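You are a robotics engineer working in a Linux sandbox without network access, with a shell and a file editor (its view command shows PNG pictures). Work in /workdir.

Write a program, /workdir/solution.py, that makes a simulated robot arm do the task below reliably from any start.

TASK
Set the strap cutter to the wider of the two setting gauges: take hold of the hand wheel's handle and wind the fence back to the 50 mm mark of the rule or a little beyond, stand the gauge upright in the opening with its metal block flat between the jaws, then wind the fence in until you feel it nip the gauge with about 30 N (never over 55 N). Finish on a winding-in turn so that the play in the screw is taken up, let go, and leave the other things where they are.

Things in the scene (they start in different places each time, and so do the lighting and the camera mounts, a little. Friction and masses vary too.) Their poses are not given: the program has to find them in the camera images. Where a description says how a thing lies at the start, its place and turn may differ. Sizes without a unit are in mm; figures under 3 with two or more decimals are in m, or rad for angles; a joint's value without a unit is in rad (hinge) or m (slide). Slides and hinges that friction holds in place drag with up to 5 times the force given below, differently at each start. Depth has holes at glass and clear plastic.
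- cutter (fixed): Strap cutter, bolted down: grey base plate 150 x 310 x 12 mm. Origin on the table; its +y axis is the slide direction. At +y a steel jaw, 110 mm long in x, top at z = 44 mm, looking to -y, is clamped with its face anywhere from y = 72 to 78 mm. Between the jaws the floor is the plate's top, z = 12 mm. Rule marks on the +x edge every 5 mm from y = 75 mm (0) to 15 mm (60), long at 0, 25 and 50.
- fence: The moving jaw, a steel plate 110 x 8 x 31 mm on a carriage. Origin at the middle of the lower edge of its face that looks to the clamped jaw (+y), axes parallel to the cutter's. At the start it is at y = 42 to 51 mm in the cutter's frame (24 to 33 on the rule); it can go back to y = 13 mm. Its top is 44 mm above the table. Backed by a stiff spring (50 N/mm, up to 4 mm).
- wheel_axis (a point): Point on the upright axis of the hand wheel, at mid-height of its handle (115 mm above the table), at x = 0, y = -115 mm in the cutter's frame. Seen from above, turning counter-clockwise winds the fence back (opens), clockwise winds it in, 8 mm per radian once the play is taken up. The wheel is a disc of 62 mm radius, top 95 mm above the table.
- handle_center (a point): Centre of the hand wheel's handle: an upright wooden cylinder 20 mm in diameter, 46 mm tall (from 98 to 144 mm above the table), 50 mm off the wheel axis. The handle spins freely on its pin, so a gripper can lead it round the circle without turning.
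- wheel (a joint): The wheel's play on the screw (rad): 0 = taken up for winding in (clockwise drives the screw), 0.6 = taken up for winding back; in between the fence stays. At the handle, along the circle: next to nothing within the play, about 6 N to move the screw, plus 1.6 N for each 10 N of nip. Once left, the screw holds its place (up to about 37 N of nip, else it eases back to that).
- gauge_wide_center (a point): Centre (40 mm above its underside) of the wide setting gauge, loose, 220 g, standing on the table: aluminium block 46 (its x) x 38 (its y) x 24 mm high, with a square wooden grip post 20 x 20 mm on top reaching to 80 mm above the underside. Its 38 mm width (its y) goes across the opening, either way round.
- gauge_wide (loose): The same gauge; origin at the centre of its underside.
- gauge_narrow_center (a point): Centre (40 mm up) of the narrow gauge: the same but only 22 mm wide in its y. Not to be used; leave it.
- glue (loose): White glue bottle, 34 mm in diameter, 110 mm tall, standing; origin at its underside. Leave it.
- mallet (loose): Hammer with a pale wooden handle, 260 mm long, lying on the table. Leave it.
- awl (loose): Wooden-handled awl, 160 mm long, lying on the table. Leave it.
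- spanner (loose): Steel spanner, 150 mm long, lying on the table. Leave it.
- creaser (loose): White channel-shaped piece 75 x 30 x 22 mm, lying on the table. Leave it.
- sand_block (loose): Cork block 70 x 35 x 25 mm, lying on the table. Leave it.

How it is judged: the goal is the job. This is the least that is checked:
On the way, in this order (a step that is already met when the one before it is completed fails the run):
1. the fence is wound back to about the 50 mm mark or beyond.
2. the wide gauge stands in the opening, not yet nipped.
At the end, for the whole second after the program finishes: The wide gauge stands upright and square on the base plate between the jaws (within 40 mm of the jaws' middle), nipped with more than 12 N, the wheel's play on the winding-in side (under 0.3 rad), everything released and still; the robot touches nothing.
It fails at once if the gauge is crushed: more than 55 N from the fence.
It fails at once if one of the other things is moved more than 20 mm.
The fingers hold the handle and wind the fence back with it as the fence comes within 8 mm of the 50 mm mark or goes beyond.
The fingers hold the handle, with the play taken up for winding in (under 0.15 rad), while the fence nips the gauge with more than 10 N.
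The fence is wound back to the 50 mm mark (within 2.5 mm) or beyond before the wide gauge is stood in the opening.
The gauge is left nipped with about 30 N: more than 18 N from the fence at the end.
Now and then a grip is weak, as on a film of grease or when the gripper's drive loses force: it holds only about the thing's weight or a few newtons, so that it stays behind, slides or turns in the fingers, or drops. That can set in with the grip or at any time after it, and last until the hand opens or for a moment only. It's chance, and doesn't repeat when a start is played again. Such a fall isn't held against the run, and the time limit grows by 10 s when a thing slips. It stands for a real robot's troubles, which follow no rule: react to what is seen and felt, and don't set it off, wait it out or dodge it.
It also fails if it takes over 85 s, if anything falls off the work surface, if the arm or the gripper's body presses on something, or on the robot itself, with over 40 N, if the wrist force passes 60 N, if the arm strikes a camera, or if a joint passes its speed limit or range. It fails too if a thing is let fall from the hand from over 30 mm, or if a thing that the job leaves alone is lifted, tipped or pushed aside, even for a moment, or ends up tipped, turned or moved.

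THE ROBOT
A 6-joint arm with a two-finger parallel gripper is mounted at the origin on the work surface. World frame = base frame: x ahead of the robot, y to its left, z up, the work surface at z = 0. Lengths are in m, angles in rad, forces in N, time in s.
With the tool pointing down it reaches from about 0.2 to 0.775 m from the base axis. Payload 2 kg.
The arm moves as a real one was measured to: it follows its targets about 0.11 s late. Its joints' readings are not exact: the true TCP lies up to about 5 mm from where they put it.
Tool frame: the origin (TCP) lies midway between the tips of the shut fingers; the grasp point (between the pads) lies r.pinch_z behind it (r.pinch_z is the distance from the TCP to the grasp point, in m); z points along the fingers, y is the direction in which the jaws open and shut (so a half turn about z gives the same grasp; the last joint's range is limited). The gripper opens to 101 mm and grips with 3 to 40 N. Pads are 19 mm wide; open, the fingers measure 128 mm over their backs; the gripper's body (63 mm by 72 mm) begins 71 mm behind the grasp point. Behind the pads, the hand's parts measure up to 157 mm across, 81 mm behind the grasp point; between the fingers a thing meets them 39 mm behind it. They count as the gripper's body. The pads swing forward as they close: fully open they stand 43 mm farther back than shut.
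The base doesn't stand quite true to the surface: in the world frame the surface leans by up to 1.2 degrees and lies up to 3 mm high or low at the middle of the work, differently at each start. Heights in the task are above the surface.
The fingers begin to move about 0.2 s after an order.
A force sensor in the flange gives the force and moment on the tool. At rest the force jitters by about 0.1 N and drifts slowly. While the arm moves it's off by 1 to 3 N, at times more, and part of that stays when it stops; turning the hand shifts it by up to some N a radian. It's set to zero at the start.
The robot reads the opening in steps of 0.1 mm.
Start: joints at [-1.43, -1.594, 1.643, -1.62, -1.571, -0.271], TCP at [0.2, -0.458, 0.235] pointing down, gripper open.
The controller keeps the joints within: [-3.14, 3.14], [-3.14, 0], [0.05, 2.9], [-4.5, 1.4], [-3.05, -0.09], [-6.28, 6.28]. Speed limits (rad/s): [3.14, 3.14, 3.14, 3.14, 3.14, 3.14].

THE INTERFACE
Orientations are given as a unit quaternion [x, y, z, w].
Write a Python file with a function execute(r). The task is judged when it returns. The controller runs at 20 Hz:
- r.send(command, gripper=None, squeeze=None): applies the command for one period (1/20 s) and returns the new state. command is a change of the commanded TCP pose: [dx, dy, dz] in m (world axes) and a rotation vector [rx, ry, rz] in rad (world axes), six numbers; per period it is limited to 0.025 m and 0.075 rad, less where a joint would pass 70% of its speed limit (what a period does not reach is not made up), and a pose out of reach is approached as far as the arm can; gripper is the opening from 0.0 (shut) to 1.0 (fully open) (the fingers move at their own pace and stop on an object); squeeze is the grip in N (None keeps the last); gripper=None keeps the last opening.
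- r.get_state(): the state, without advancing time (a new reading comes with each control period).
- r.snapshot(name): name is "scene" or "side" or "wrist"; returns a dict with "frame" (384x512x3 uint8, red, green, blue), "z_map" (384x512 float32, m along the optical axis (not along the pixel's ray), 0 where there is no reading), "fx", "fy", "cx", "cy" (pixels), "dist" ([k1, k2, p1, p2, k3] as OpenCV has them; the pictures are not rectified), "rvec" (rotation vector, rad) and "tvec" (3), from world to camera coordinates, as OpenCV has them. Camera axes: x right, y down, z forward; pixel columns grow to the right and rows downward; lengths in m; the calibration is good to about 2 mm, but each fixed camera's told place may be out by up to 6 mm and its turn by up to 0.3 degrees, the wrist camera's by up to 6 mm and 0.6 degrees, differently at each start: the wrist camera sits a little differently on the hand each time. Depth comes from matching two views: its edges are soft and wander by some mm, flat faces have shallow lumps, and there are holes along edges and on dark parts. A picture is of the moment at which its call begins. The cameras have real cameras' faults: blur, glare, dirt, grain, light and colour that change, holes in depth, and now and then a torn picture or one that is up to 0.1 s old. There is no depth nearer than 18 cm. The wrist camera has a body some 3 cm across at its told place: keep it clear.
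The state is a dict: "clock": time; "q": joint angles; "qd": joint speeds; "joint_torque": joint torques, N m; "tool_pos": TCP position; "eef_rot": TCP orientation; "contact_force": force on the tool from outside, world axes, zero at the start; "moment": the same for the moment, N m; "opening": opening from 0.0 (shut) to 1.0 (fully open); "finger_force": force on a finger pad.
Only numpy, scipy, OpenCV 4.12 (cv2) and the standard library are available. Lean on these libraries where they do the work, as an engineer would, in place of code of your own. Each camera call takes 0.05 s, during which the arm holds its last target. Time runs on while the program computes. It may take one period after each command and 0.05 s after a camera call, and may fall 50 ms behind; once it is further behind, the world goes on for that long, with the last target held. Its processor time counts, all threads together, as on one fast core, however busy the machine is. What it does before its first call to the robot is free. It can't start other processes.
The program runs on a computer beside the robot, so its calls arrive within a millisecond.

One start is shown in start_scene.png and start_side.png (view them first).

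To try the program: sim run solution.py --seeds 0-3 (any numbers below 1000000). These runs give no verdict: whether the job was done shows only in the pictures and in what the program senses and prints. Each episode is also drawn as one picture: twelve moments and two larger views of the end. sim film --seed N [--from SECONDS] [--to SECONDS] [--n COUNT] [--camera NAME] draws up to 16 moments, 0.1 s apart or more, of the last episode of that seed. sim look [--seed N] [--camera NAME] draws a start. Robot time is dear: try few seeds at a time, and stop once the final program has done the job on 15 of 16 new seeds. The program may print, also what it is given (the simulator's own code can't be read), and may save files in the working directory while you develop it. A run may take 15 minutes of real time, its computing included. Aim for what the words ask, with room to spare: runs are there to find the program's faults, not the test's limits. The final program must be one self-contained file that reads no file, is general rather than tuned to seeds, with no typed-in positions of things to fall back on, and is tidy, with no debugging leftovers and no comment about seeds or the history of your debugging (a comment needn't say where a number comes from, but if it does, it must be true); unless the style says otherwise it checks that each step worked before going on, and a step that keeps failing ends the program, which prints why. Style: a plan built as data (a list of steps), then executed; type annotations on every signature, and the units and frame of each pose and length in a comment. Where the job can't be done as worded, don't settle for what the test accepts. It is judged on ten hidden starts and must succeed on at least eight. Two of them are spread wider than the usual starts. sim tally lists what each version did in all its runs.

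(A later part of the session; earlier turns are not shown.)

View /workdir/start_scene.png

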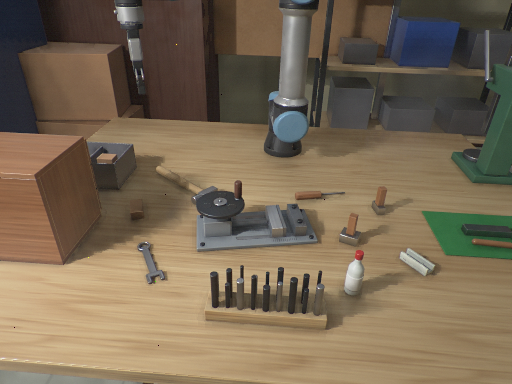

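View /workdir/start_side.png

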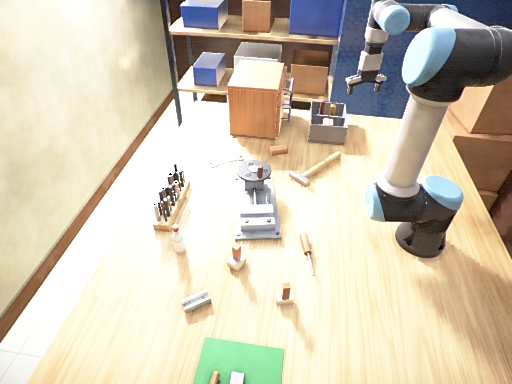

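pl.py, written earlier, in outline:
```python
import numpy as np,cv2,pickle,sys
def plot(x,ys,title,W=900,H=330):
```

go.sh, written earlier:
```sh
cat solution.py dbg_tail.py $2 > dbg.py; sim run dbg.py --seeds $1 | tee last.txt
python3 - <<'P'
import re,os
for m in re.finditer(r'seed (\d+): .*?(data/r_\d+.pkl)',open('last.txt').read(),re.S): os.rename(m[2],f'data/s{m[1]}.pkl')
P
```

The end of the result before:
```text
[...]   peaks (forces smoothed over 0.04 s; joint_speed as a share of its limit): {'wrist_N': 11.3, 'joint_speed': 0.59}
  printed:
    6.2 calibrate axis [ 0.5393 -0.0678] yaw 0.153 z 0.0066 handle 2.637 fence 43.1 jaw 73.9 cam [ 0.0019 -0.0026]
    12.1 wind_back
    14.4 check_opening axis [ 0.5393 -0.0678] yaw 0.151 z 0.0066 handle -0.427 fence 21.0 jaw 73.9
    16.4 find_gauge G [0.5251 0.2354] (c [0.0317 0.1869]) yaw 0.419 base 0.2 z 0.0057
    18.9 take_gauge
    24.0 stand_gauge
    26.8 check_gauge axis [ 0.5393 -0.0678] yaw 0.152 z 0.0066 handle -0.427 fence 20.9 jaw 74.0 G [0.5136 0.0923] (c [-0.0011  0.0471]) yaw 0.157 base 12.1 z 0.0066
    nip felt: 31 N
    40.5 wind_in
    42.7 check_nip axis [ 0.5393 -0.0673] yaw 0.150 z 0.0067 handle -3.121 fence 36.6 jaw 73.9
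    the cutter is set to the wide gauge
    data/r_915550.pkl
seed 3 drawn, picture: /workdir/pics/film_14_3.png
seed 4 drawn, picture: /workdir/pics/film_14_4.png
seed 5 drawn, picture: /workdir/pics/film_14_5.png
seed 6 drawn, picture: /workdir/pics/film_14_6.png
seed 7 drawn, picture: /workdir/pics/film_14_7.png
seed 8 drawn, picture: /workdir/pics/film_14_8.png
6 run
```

```bash
cd /workdir; cat > nips.py <<'E'
from pl import *
ims=[]
for s in sys.argv[1:]:
    L=pickle.load(open(f'data/s{s}.pkl','rb'));C=np.array(L['crank']);c=np.split(C,np.flatnonzero(np.diff(C[:,0])>1.5)+1)[-1]
    c=c[np.flatnonzero(c[:,2]>c[-1,2]+.33)[-1]:];x=(c[-1,2]-c[:,2])*50;y=c[:,3]
    best=min((( (r:=np.linalg.lstsq(np.c_[np.ones(len(x)),np.maximum(x-k,0)],y,rcond=None))[1][0],k,*r[0]) for k in np.arange(-9,-1,.05)))
    ff=lambda n:np.array([t['finger_force'] for k,t in L['log'] if k==n])
    print(s,'knee %.1f mm drag %.1f slope %.2f nip(fit) %.0f N  nip(if rigid) %.0f rms %.2f | min finger handle %.0f gauge %.0f'%(*best[1:],-best[1]*best[3]/.16,-best[1]*8,np.sqrt(best[0]/len(x)),C[:,-1].min(),ff('stand_gauge').min()))
    ims.append(plot(x,[y],s,600,250))
while len(ims)%3:ims.append(ims[0]*0)
cv2.imwrite('m.png',np.vstack([np.hstack(ims[i:i+3]) for i in range(0,len(ims),3)]))
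E
python3 nips.py 3 4 5 6 7 8
cat > inj1.py <<'E'
# weak squeeze while winding back; gauge dropped in mid carry
_send=_R.send;_n=Counter()
def send(s,c,**k):
    _n[_cur[0]]+=1;n=_n[_cur[0]]
    if _cur[0]=='wind_back' and n==62:k=dict(gripper=0.0,squeeze=3);print('INJ weak')
    if _cur[0]=='stand_gauge' and n==27:k=dict(gripper=0.23);print('INJ drop')
    if _cur[0]=='stand_gauge' and n==31:k=dict(gripper=0.0)
    return _send(s,c,**k)
_R.send=send
E
cat > inj2.py <<'E'
# gauge stays behind; weak squeeze in the middle of the nip
_send=_R.send;_n=Counter()
def send(s,c,**k):
    _n[_cur[0]]+=1;n=_n[_cur[0]]
    if _cur[0]=='stand_gauge' and n==1:k=dict(gripper=0.22);print('INJ behind')
    if _cur[0]=='stand_gauge' and n==6:k=dict(gripper=0.0)
    if _cur[0]=='wind_in' and n>150 and _L['crank'][-1][3]>9.5 and not _n['x']:_n['x']=1;k=dict(gripper=0.0,squeeze=3);print('INJ weak')
    return _send(s,c,**k)
_R.send=send
E
bash go.sh 9-10 inj1.py; bash go.sh 11 inj2.py
```

View /workdir/m.png

```text
3 knee -4.9 mm drag 6.5 slope 0.91 nip(fit) 28 N  nip(if rigid) 40 rms 0.34 | min finger handle 35 gauge 23
4 knee -5.3 mm drag 6.1 slope 0.91 nip(fit) 31 N  nip(if rigid) 43 rms 0.31 | min finger handle 35 gauge 22
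5 knee -5.3 mm drag 7.0 slope 0.96 nip(fit) 32 N  nip(if rigid) 42 rms 0.37 | min finger handle 35 gauge 23
6 knee -4.4 mm drag 6.5 slope 1.08 nip(fit) 30 N  nip(if rigid) 36 rms 0.31 | min finger handle 34 gauge 22
7 knee -4.8 mm drag 6.6 slope 0.97 nip(fit) 29 N  nip(if rigid) 38 rms 0.29 | min finger handle 34 gauge 22
8 knee -5.0 mm drag 6.2 slope 0.97 nip(fit) 30 N  nip(if rigid) 40 rms 0.31 | min finger handle 35 gauge 22
seed 9: stopped at 45.40 s: the program stopped with an error, or used up its computing time (45.4 s, 1.5 s of it while the program computed)
  peaks (forces smoothed over 0.04 s; joint_speed as a share of its limit): {'wrist_N': 9.59, 'joint_speed': 0.67}
  printed:
    Traceback (most recent call last):
      File "/workdir/dbg.py", line 791, in execute
        n='data/r_%06d.pkl'%(int(abs(_L['shots'][0][3]['tvec'][0])*1e7)%1000000);print(n);_pk.dump(_L,open(n,'wb'))
                                                                                          ~~~~~~~~^^^^^^^^^^^^^^^^^
    OSError: [Errno 27] File too large
    5.8 calibrate axis [ 0.496  -0.1943] yaw 0.155 z 0.0092 handle 2.791 fence 44.7 jaw 76.9 cam [0.0012 0.0021]
    INJ weak
    8.9 wind_back
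    'wind back' failed: the handle is slipping from the fingers
    11.2 view_cutter axis [ 0.496  -0.1938] yaw 0.154 z 0.0092 handle -2.852 fence 39.6 jaw 76.5
    16.4 wind_back
    18.9 check_opening axis [ 0.496  -0.1943] yaw 0.152 z 0.0092 handle -0.396 fence 20.9 jaw 77.0
    21.4 find_gauge G [0.5909 0.266 ] (c [0.1637 0.3255]) yaw 2.635 base 0.3 z 0.0076
    24.2 take_gauge
    INJ drop
    26.0 stand_gauge
    'stand the gauge in' failed: the gauge slipped from the fingers
    29.9 find_gauge
    'find the gauge' failed: the wide gauge is not seen standing anywhere
    31.9 view_cutter axis [ 0.496  -0.1943] yaw 0.153 z 0.0092 handle -0.396 fence 20.9 jaw 77.1
    35.0 find_gauge
    'find the gauge' failed: the wide gauge is not seen standing anywhere
    37.0 view_cutter axis [ 0.496  -0.1943] yaw 0.152 z 0.0092 handle -0.396 fence 20.9 jaw 77.0
    40.2 find_gauge
    'find the gauge' failed: the wide gauge is not seen standing anywhere
    42.2 view_cutter axis [ 0.496  -0.1943] yaw 0.155 z 0.0093 handle -0.396 fence 20.8 jaw 77.1
    45.4 find_gauge
    'find the gauge' failed: the wide gauge is not seen standing anywhere
    giving up after 4 attempts at 'find the gauge'
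    data/r_680032.pkl
seed 10: stopped at 54.88 s: the program stopped with an error, or used up its computing time (54.88 s, 1.93 s of it while the program computed)
  peaks (forces smoothed over 0.04 s; joint_speed as a share of its limit): {'wrist_N': 7.47, 'joint_speed': 0.64}
  printed:
    Traceback (most recent call last):
      File "/workdir/dbg.py", line 791, in execute
        n='data/r_%06d.pkl'%(int(abs(_L['shots'][0][3]['tvec'][0])*1e7)%1000000);print(n);_pk.dump(_L,open(n,'wb'))
                                                                                          ~~~~~~~~^^^^^^^^^^^^^^^^^
    OSError: [Errno 27] File too large
    6.2 calibrate axis [ 0.6082 -0.2535] yaw -0.159 z 0.0081 handle 1.794 fence 46.7 jaw 75.6 cam [ 0.0043 -0.0034]
    INJ weak
    9.3 wind_back
    'wind back' failed: the handle is slipping from the fingers
    11.5 view_cutter axis [ 0.6082 -0.2535] yaw -0.158 z 0.0080 handle 2.420 fence 45.7 jaw 76.0
    17.4 wind_back
    19.8 check_opening axis [ 0.6082 -0.2535] yaw -0.158 z 0.0080 handle -0.650 fence 20.3 jaw 76.0
    22.7 find_gauge G [0.5023 0.3065] (c [-0.1925  0.4215]) yaw 2.583 base 0.4 z 0.0054
    25.3 take_gauge
    26.0 stand_gauge
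    'stand the gauge in' failed: the gauge slipped from the fingers
    28.8 find_gauge G [0.4861 0.3241] (c [-0.2113  0.4363]) yaw 2.635 base 0.3 z 0.0056
    32.3 take_gauge
    INJ drop
    33.4 stand_gauge
    'stand the gauge in' failed: the gauge slipped from the fingers
    37.0 find_gauge
    'find the gauge' failed: the wide gauge is not seen standing anywhere
    39.1 view_cutter axis [ 0.6082 -0.2535] yaw -0.162 z 0.0081 handle -0.656 fence 20.2 jaw 76.1
    42.8 find_gauge
    'find the gauge' failed: the wide gauge is not seen standing anywhere
    45.2 view_cutter axis [ 0.6082 -0.254 ] yaw -0.163 z 0.0082 handle -0.641 fence 20.2 jaw 76.1
    48.9 find_gauge
    'find the gauge' failed: the wide gauge is not seen standing anywhere
    51.2 view_cutter axis [ 0.6082 -0.2535] yaw -0.163 z 0.0081 handle -0.650 fence 20.3 jaw 75.5
    54.9 find_gauge
    'find the gauge' failed: the wide gauge is not seen standing anywhere
    giving up after 4 attempts at 'find the gauge'
    data/r_665890.pkl
seed 9 drawn, picture: /workdir/pics/film_16_9.png
seed 10 drawn, picture: /workdir/pics/film_16_10.png
2 run
seed 11: ran (66.7 s, 1.05 s of it while the program computed)
  peaks (forces smoothed over 0.04 s; joint_speed as a share of its limit): {'wrist_N': 11.43, 'joint_speed': 0.66}
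  printed:
    6.1 calibrate axis [ 0.5885 -0.208 ] yaw -0.223 z -0.0073 handle 1.794 fence 49.5 jaw 72.0 cam [0.0055 0.0007]
    12.5 wind_back
    14.8 check_opening axis [ 0.589 -0.208] yaw -0.221 z -0.0073 handle -0.785 fence 20.8 jaw 72.3
    17.6 find_gauge G [0.4998 0.3577] (c [-0.2108  0.4175]) yaw 2.321 base 0.4 z -0.0098
    20.4 take_gauge
    INJ behind
    20.9 stand_gauge
    'stand the gauge in' failed: the gauge slipped from the fingers
    23.7 find_gauge G [0.5    0.3588] (c [-0.2109  0.4186]) yaw 2.321 base 0.3 z -0.0097
    26.2 take_gauge
    33.0 stand_gauge
    35.8 check_gauge axis [ 0.589 -0.208] yaw -0.219 z -0.0074 handle -0.778 fence 20.7 jaw 72.3 G [ 0.625  -0.0503] (c [0.001  0.0467]) yaw 2.932 base 12.2 z -0.0074
    INJ weak
    46.9 wind_in
    'wind in' failed: the handle is slipping from the fingers
    49.1 view_cutter axis [ 0.5885 -0.208 ] yaw -0.221 z -0.0073 handle 3.111 fence 34.7 jaw 72.6
    nip felt: 31 N
    63.1 wind_in
    65.3 check_nip axis [ 0.5885 -0.208 ] yaw -0.221 z -0.0073 handle 3.060 fence 35.1 jaw 72.5
    the cutter is set to the wide gauge
    data/r_872094.pkl
seed 11 drawn, picture: /workdir/pics/film_17_11.png
1 run
```

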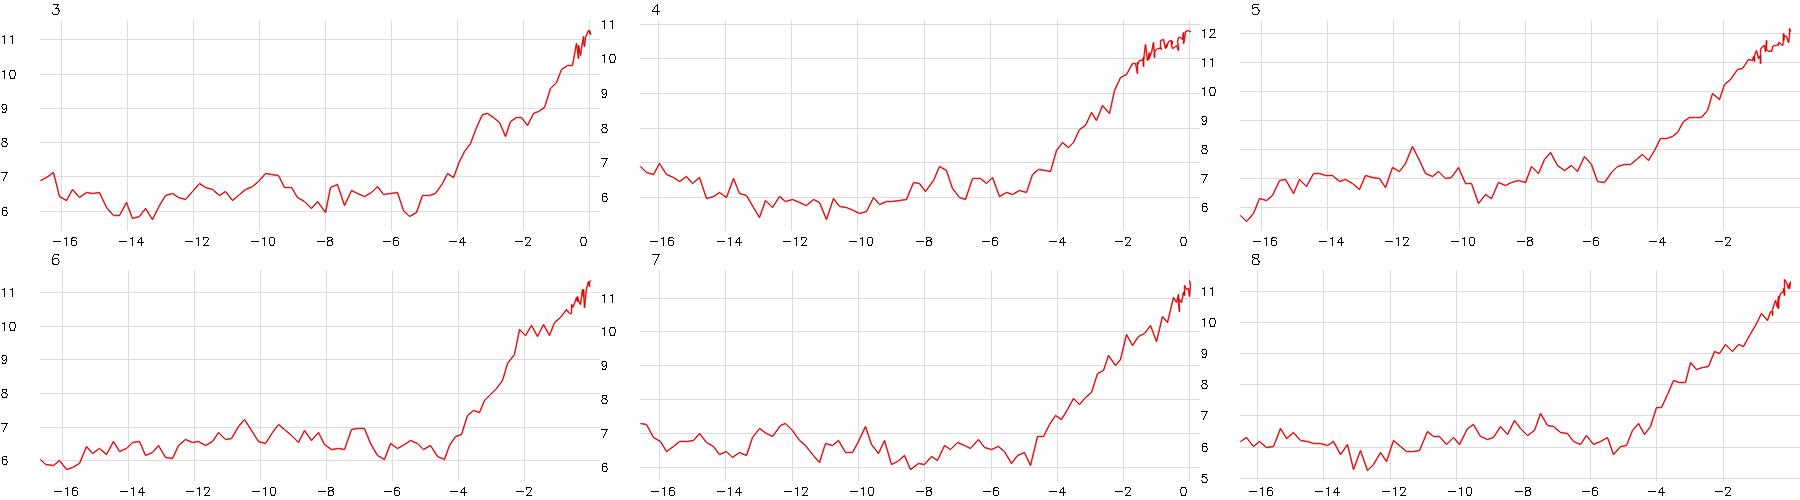

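```bash
cd /workdir; sim film --seed 9 --from 25 --to 26.5 --n 12 --camera scene; sim film --seed 10 --from 25.3 --to 26.8 --n 12 --camera scene
```

View /workdir/pics/film_16_9.png

View /workdir/pics/film_16_10.png

```text
picture: /workdir/pics/part_0_9.png
picture: /workdir/pics/part_1_10.png
```

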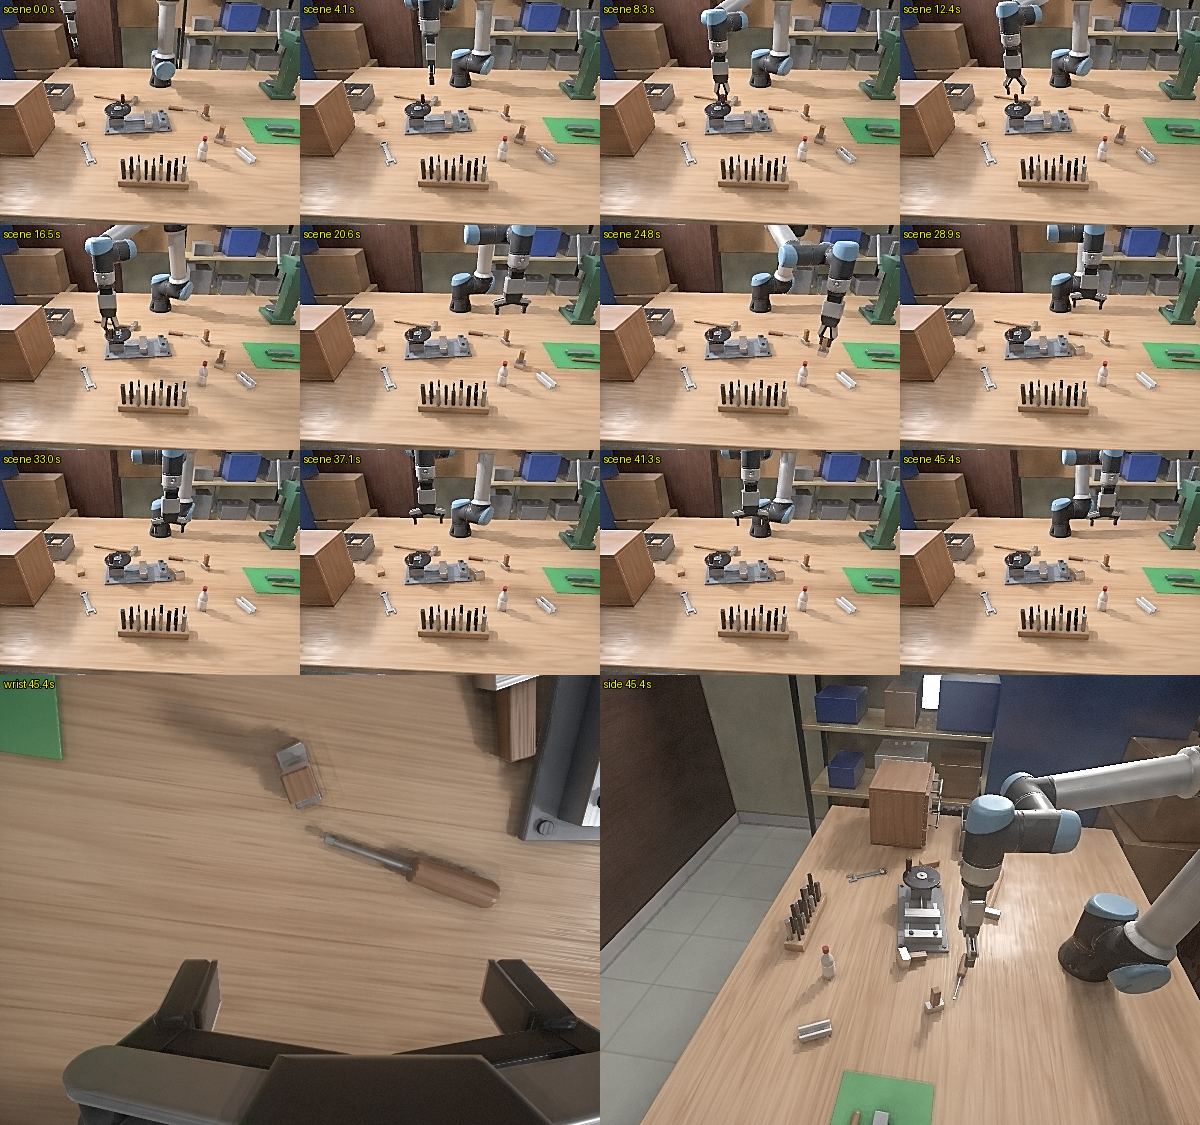

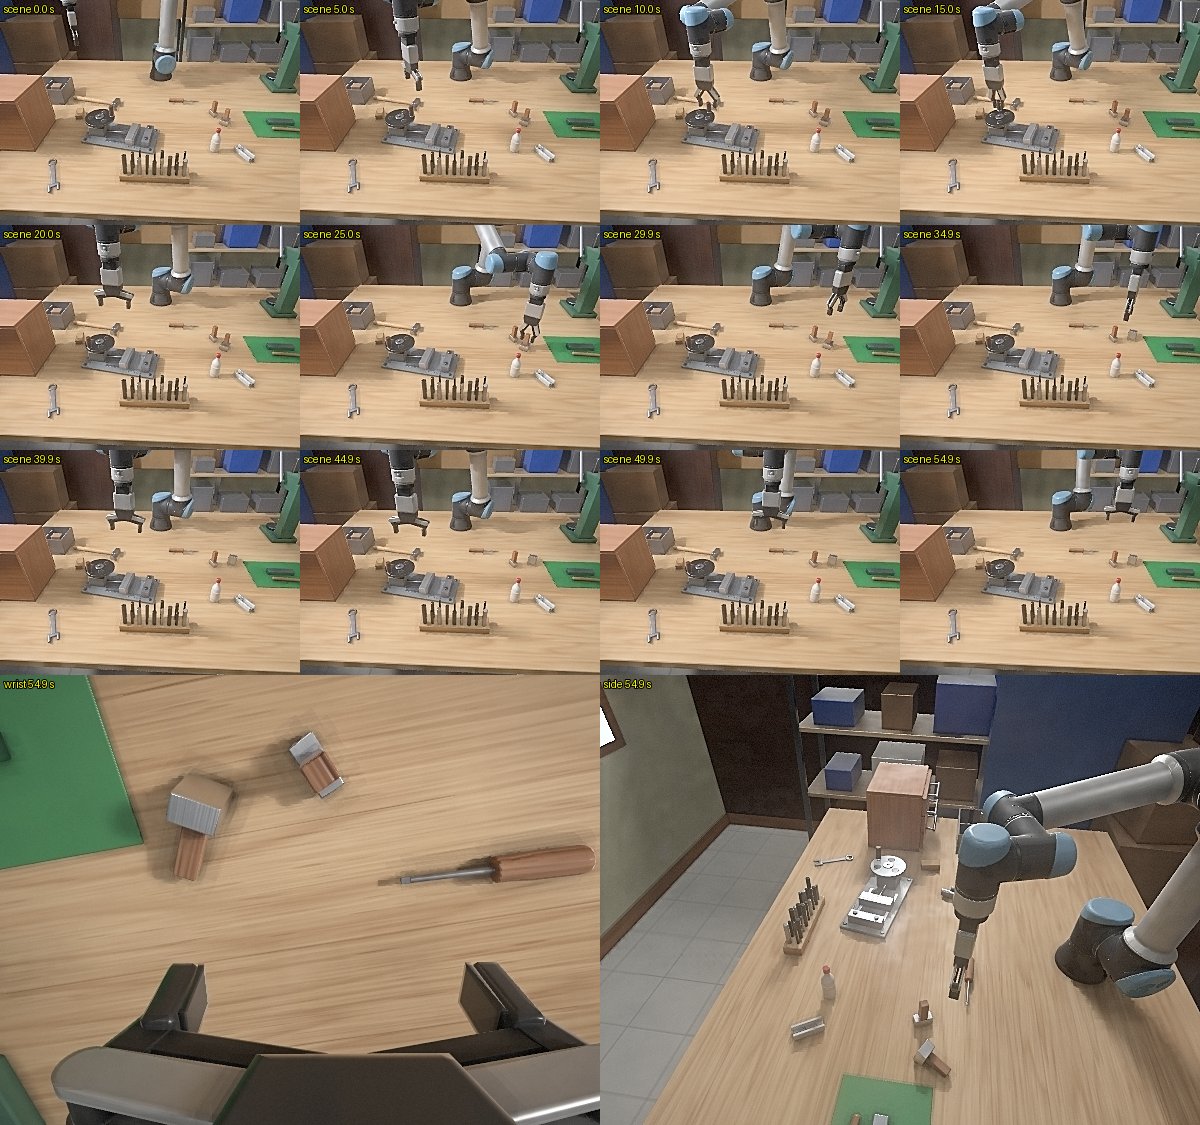

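View /workdir/pics/part_1_10.png

```bash
cd /workdir; sim film --seed 10 --from 25.2 --to 26.7 --n 16 --camera wrist; sim film --seed 10 --from 32.7 --to 34.2 --n 16 --camera wrist
```

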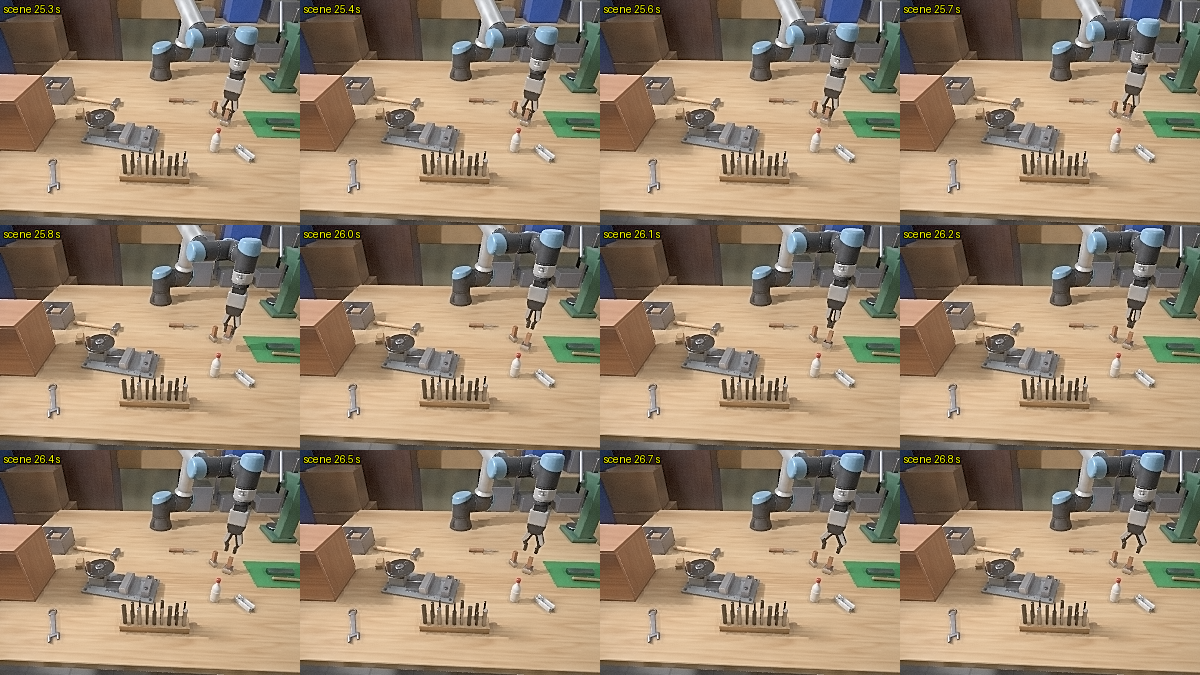

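```text
picture: /workdir/pics/part_2_10.png
picture: /workdir/pics/part_3_10.png
```

View /workdir/pics/part_2_10.png

View /workdir/pics/part_3_10.png

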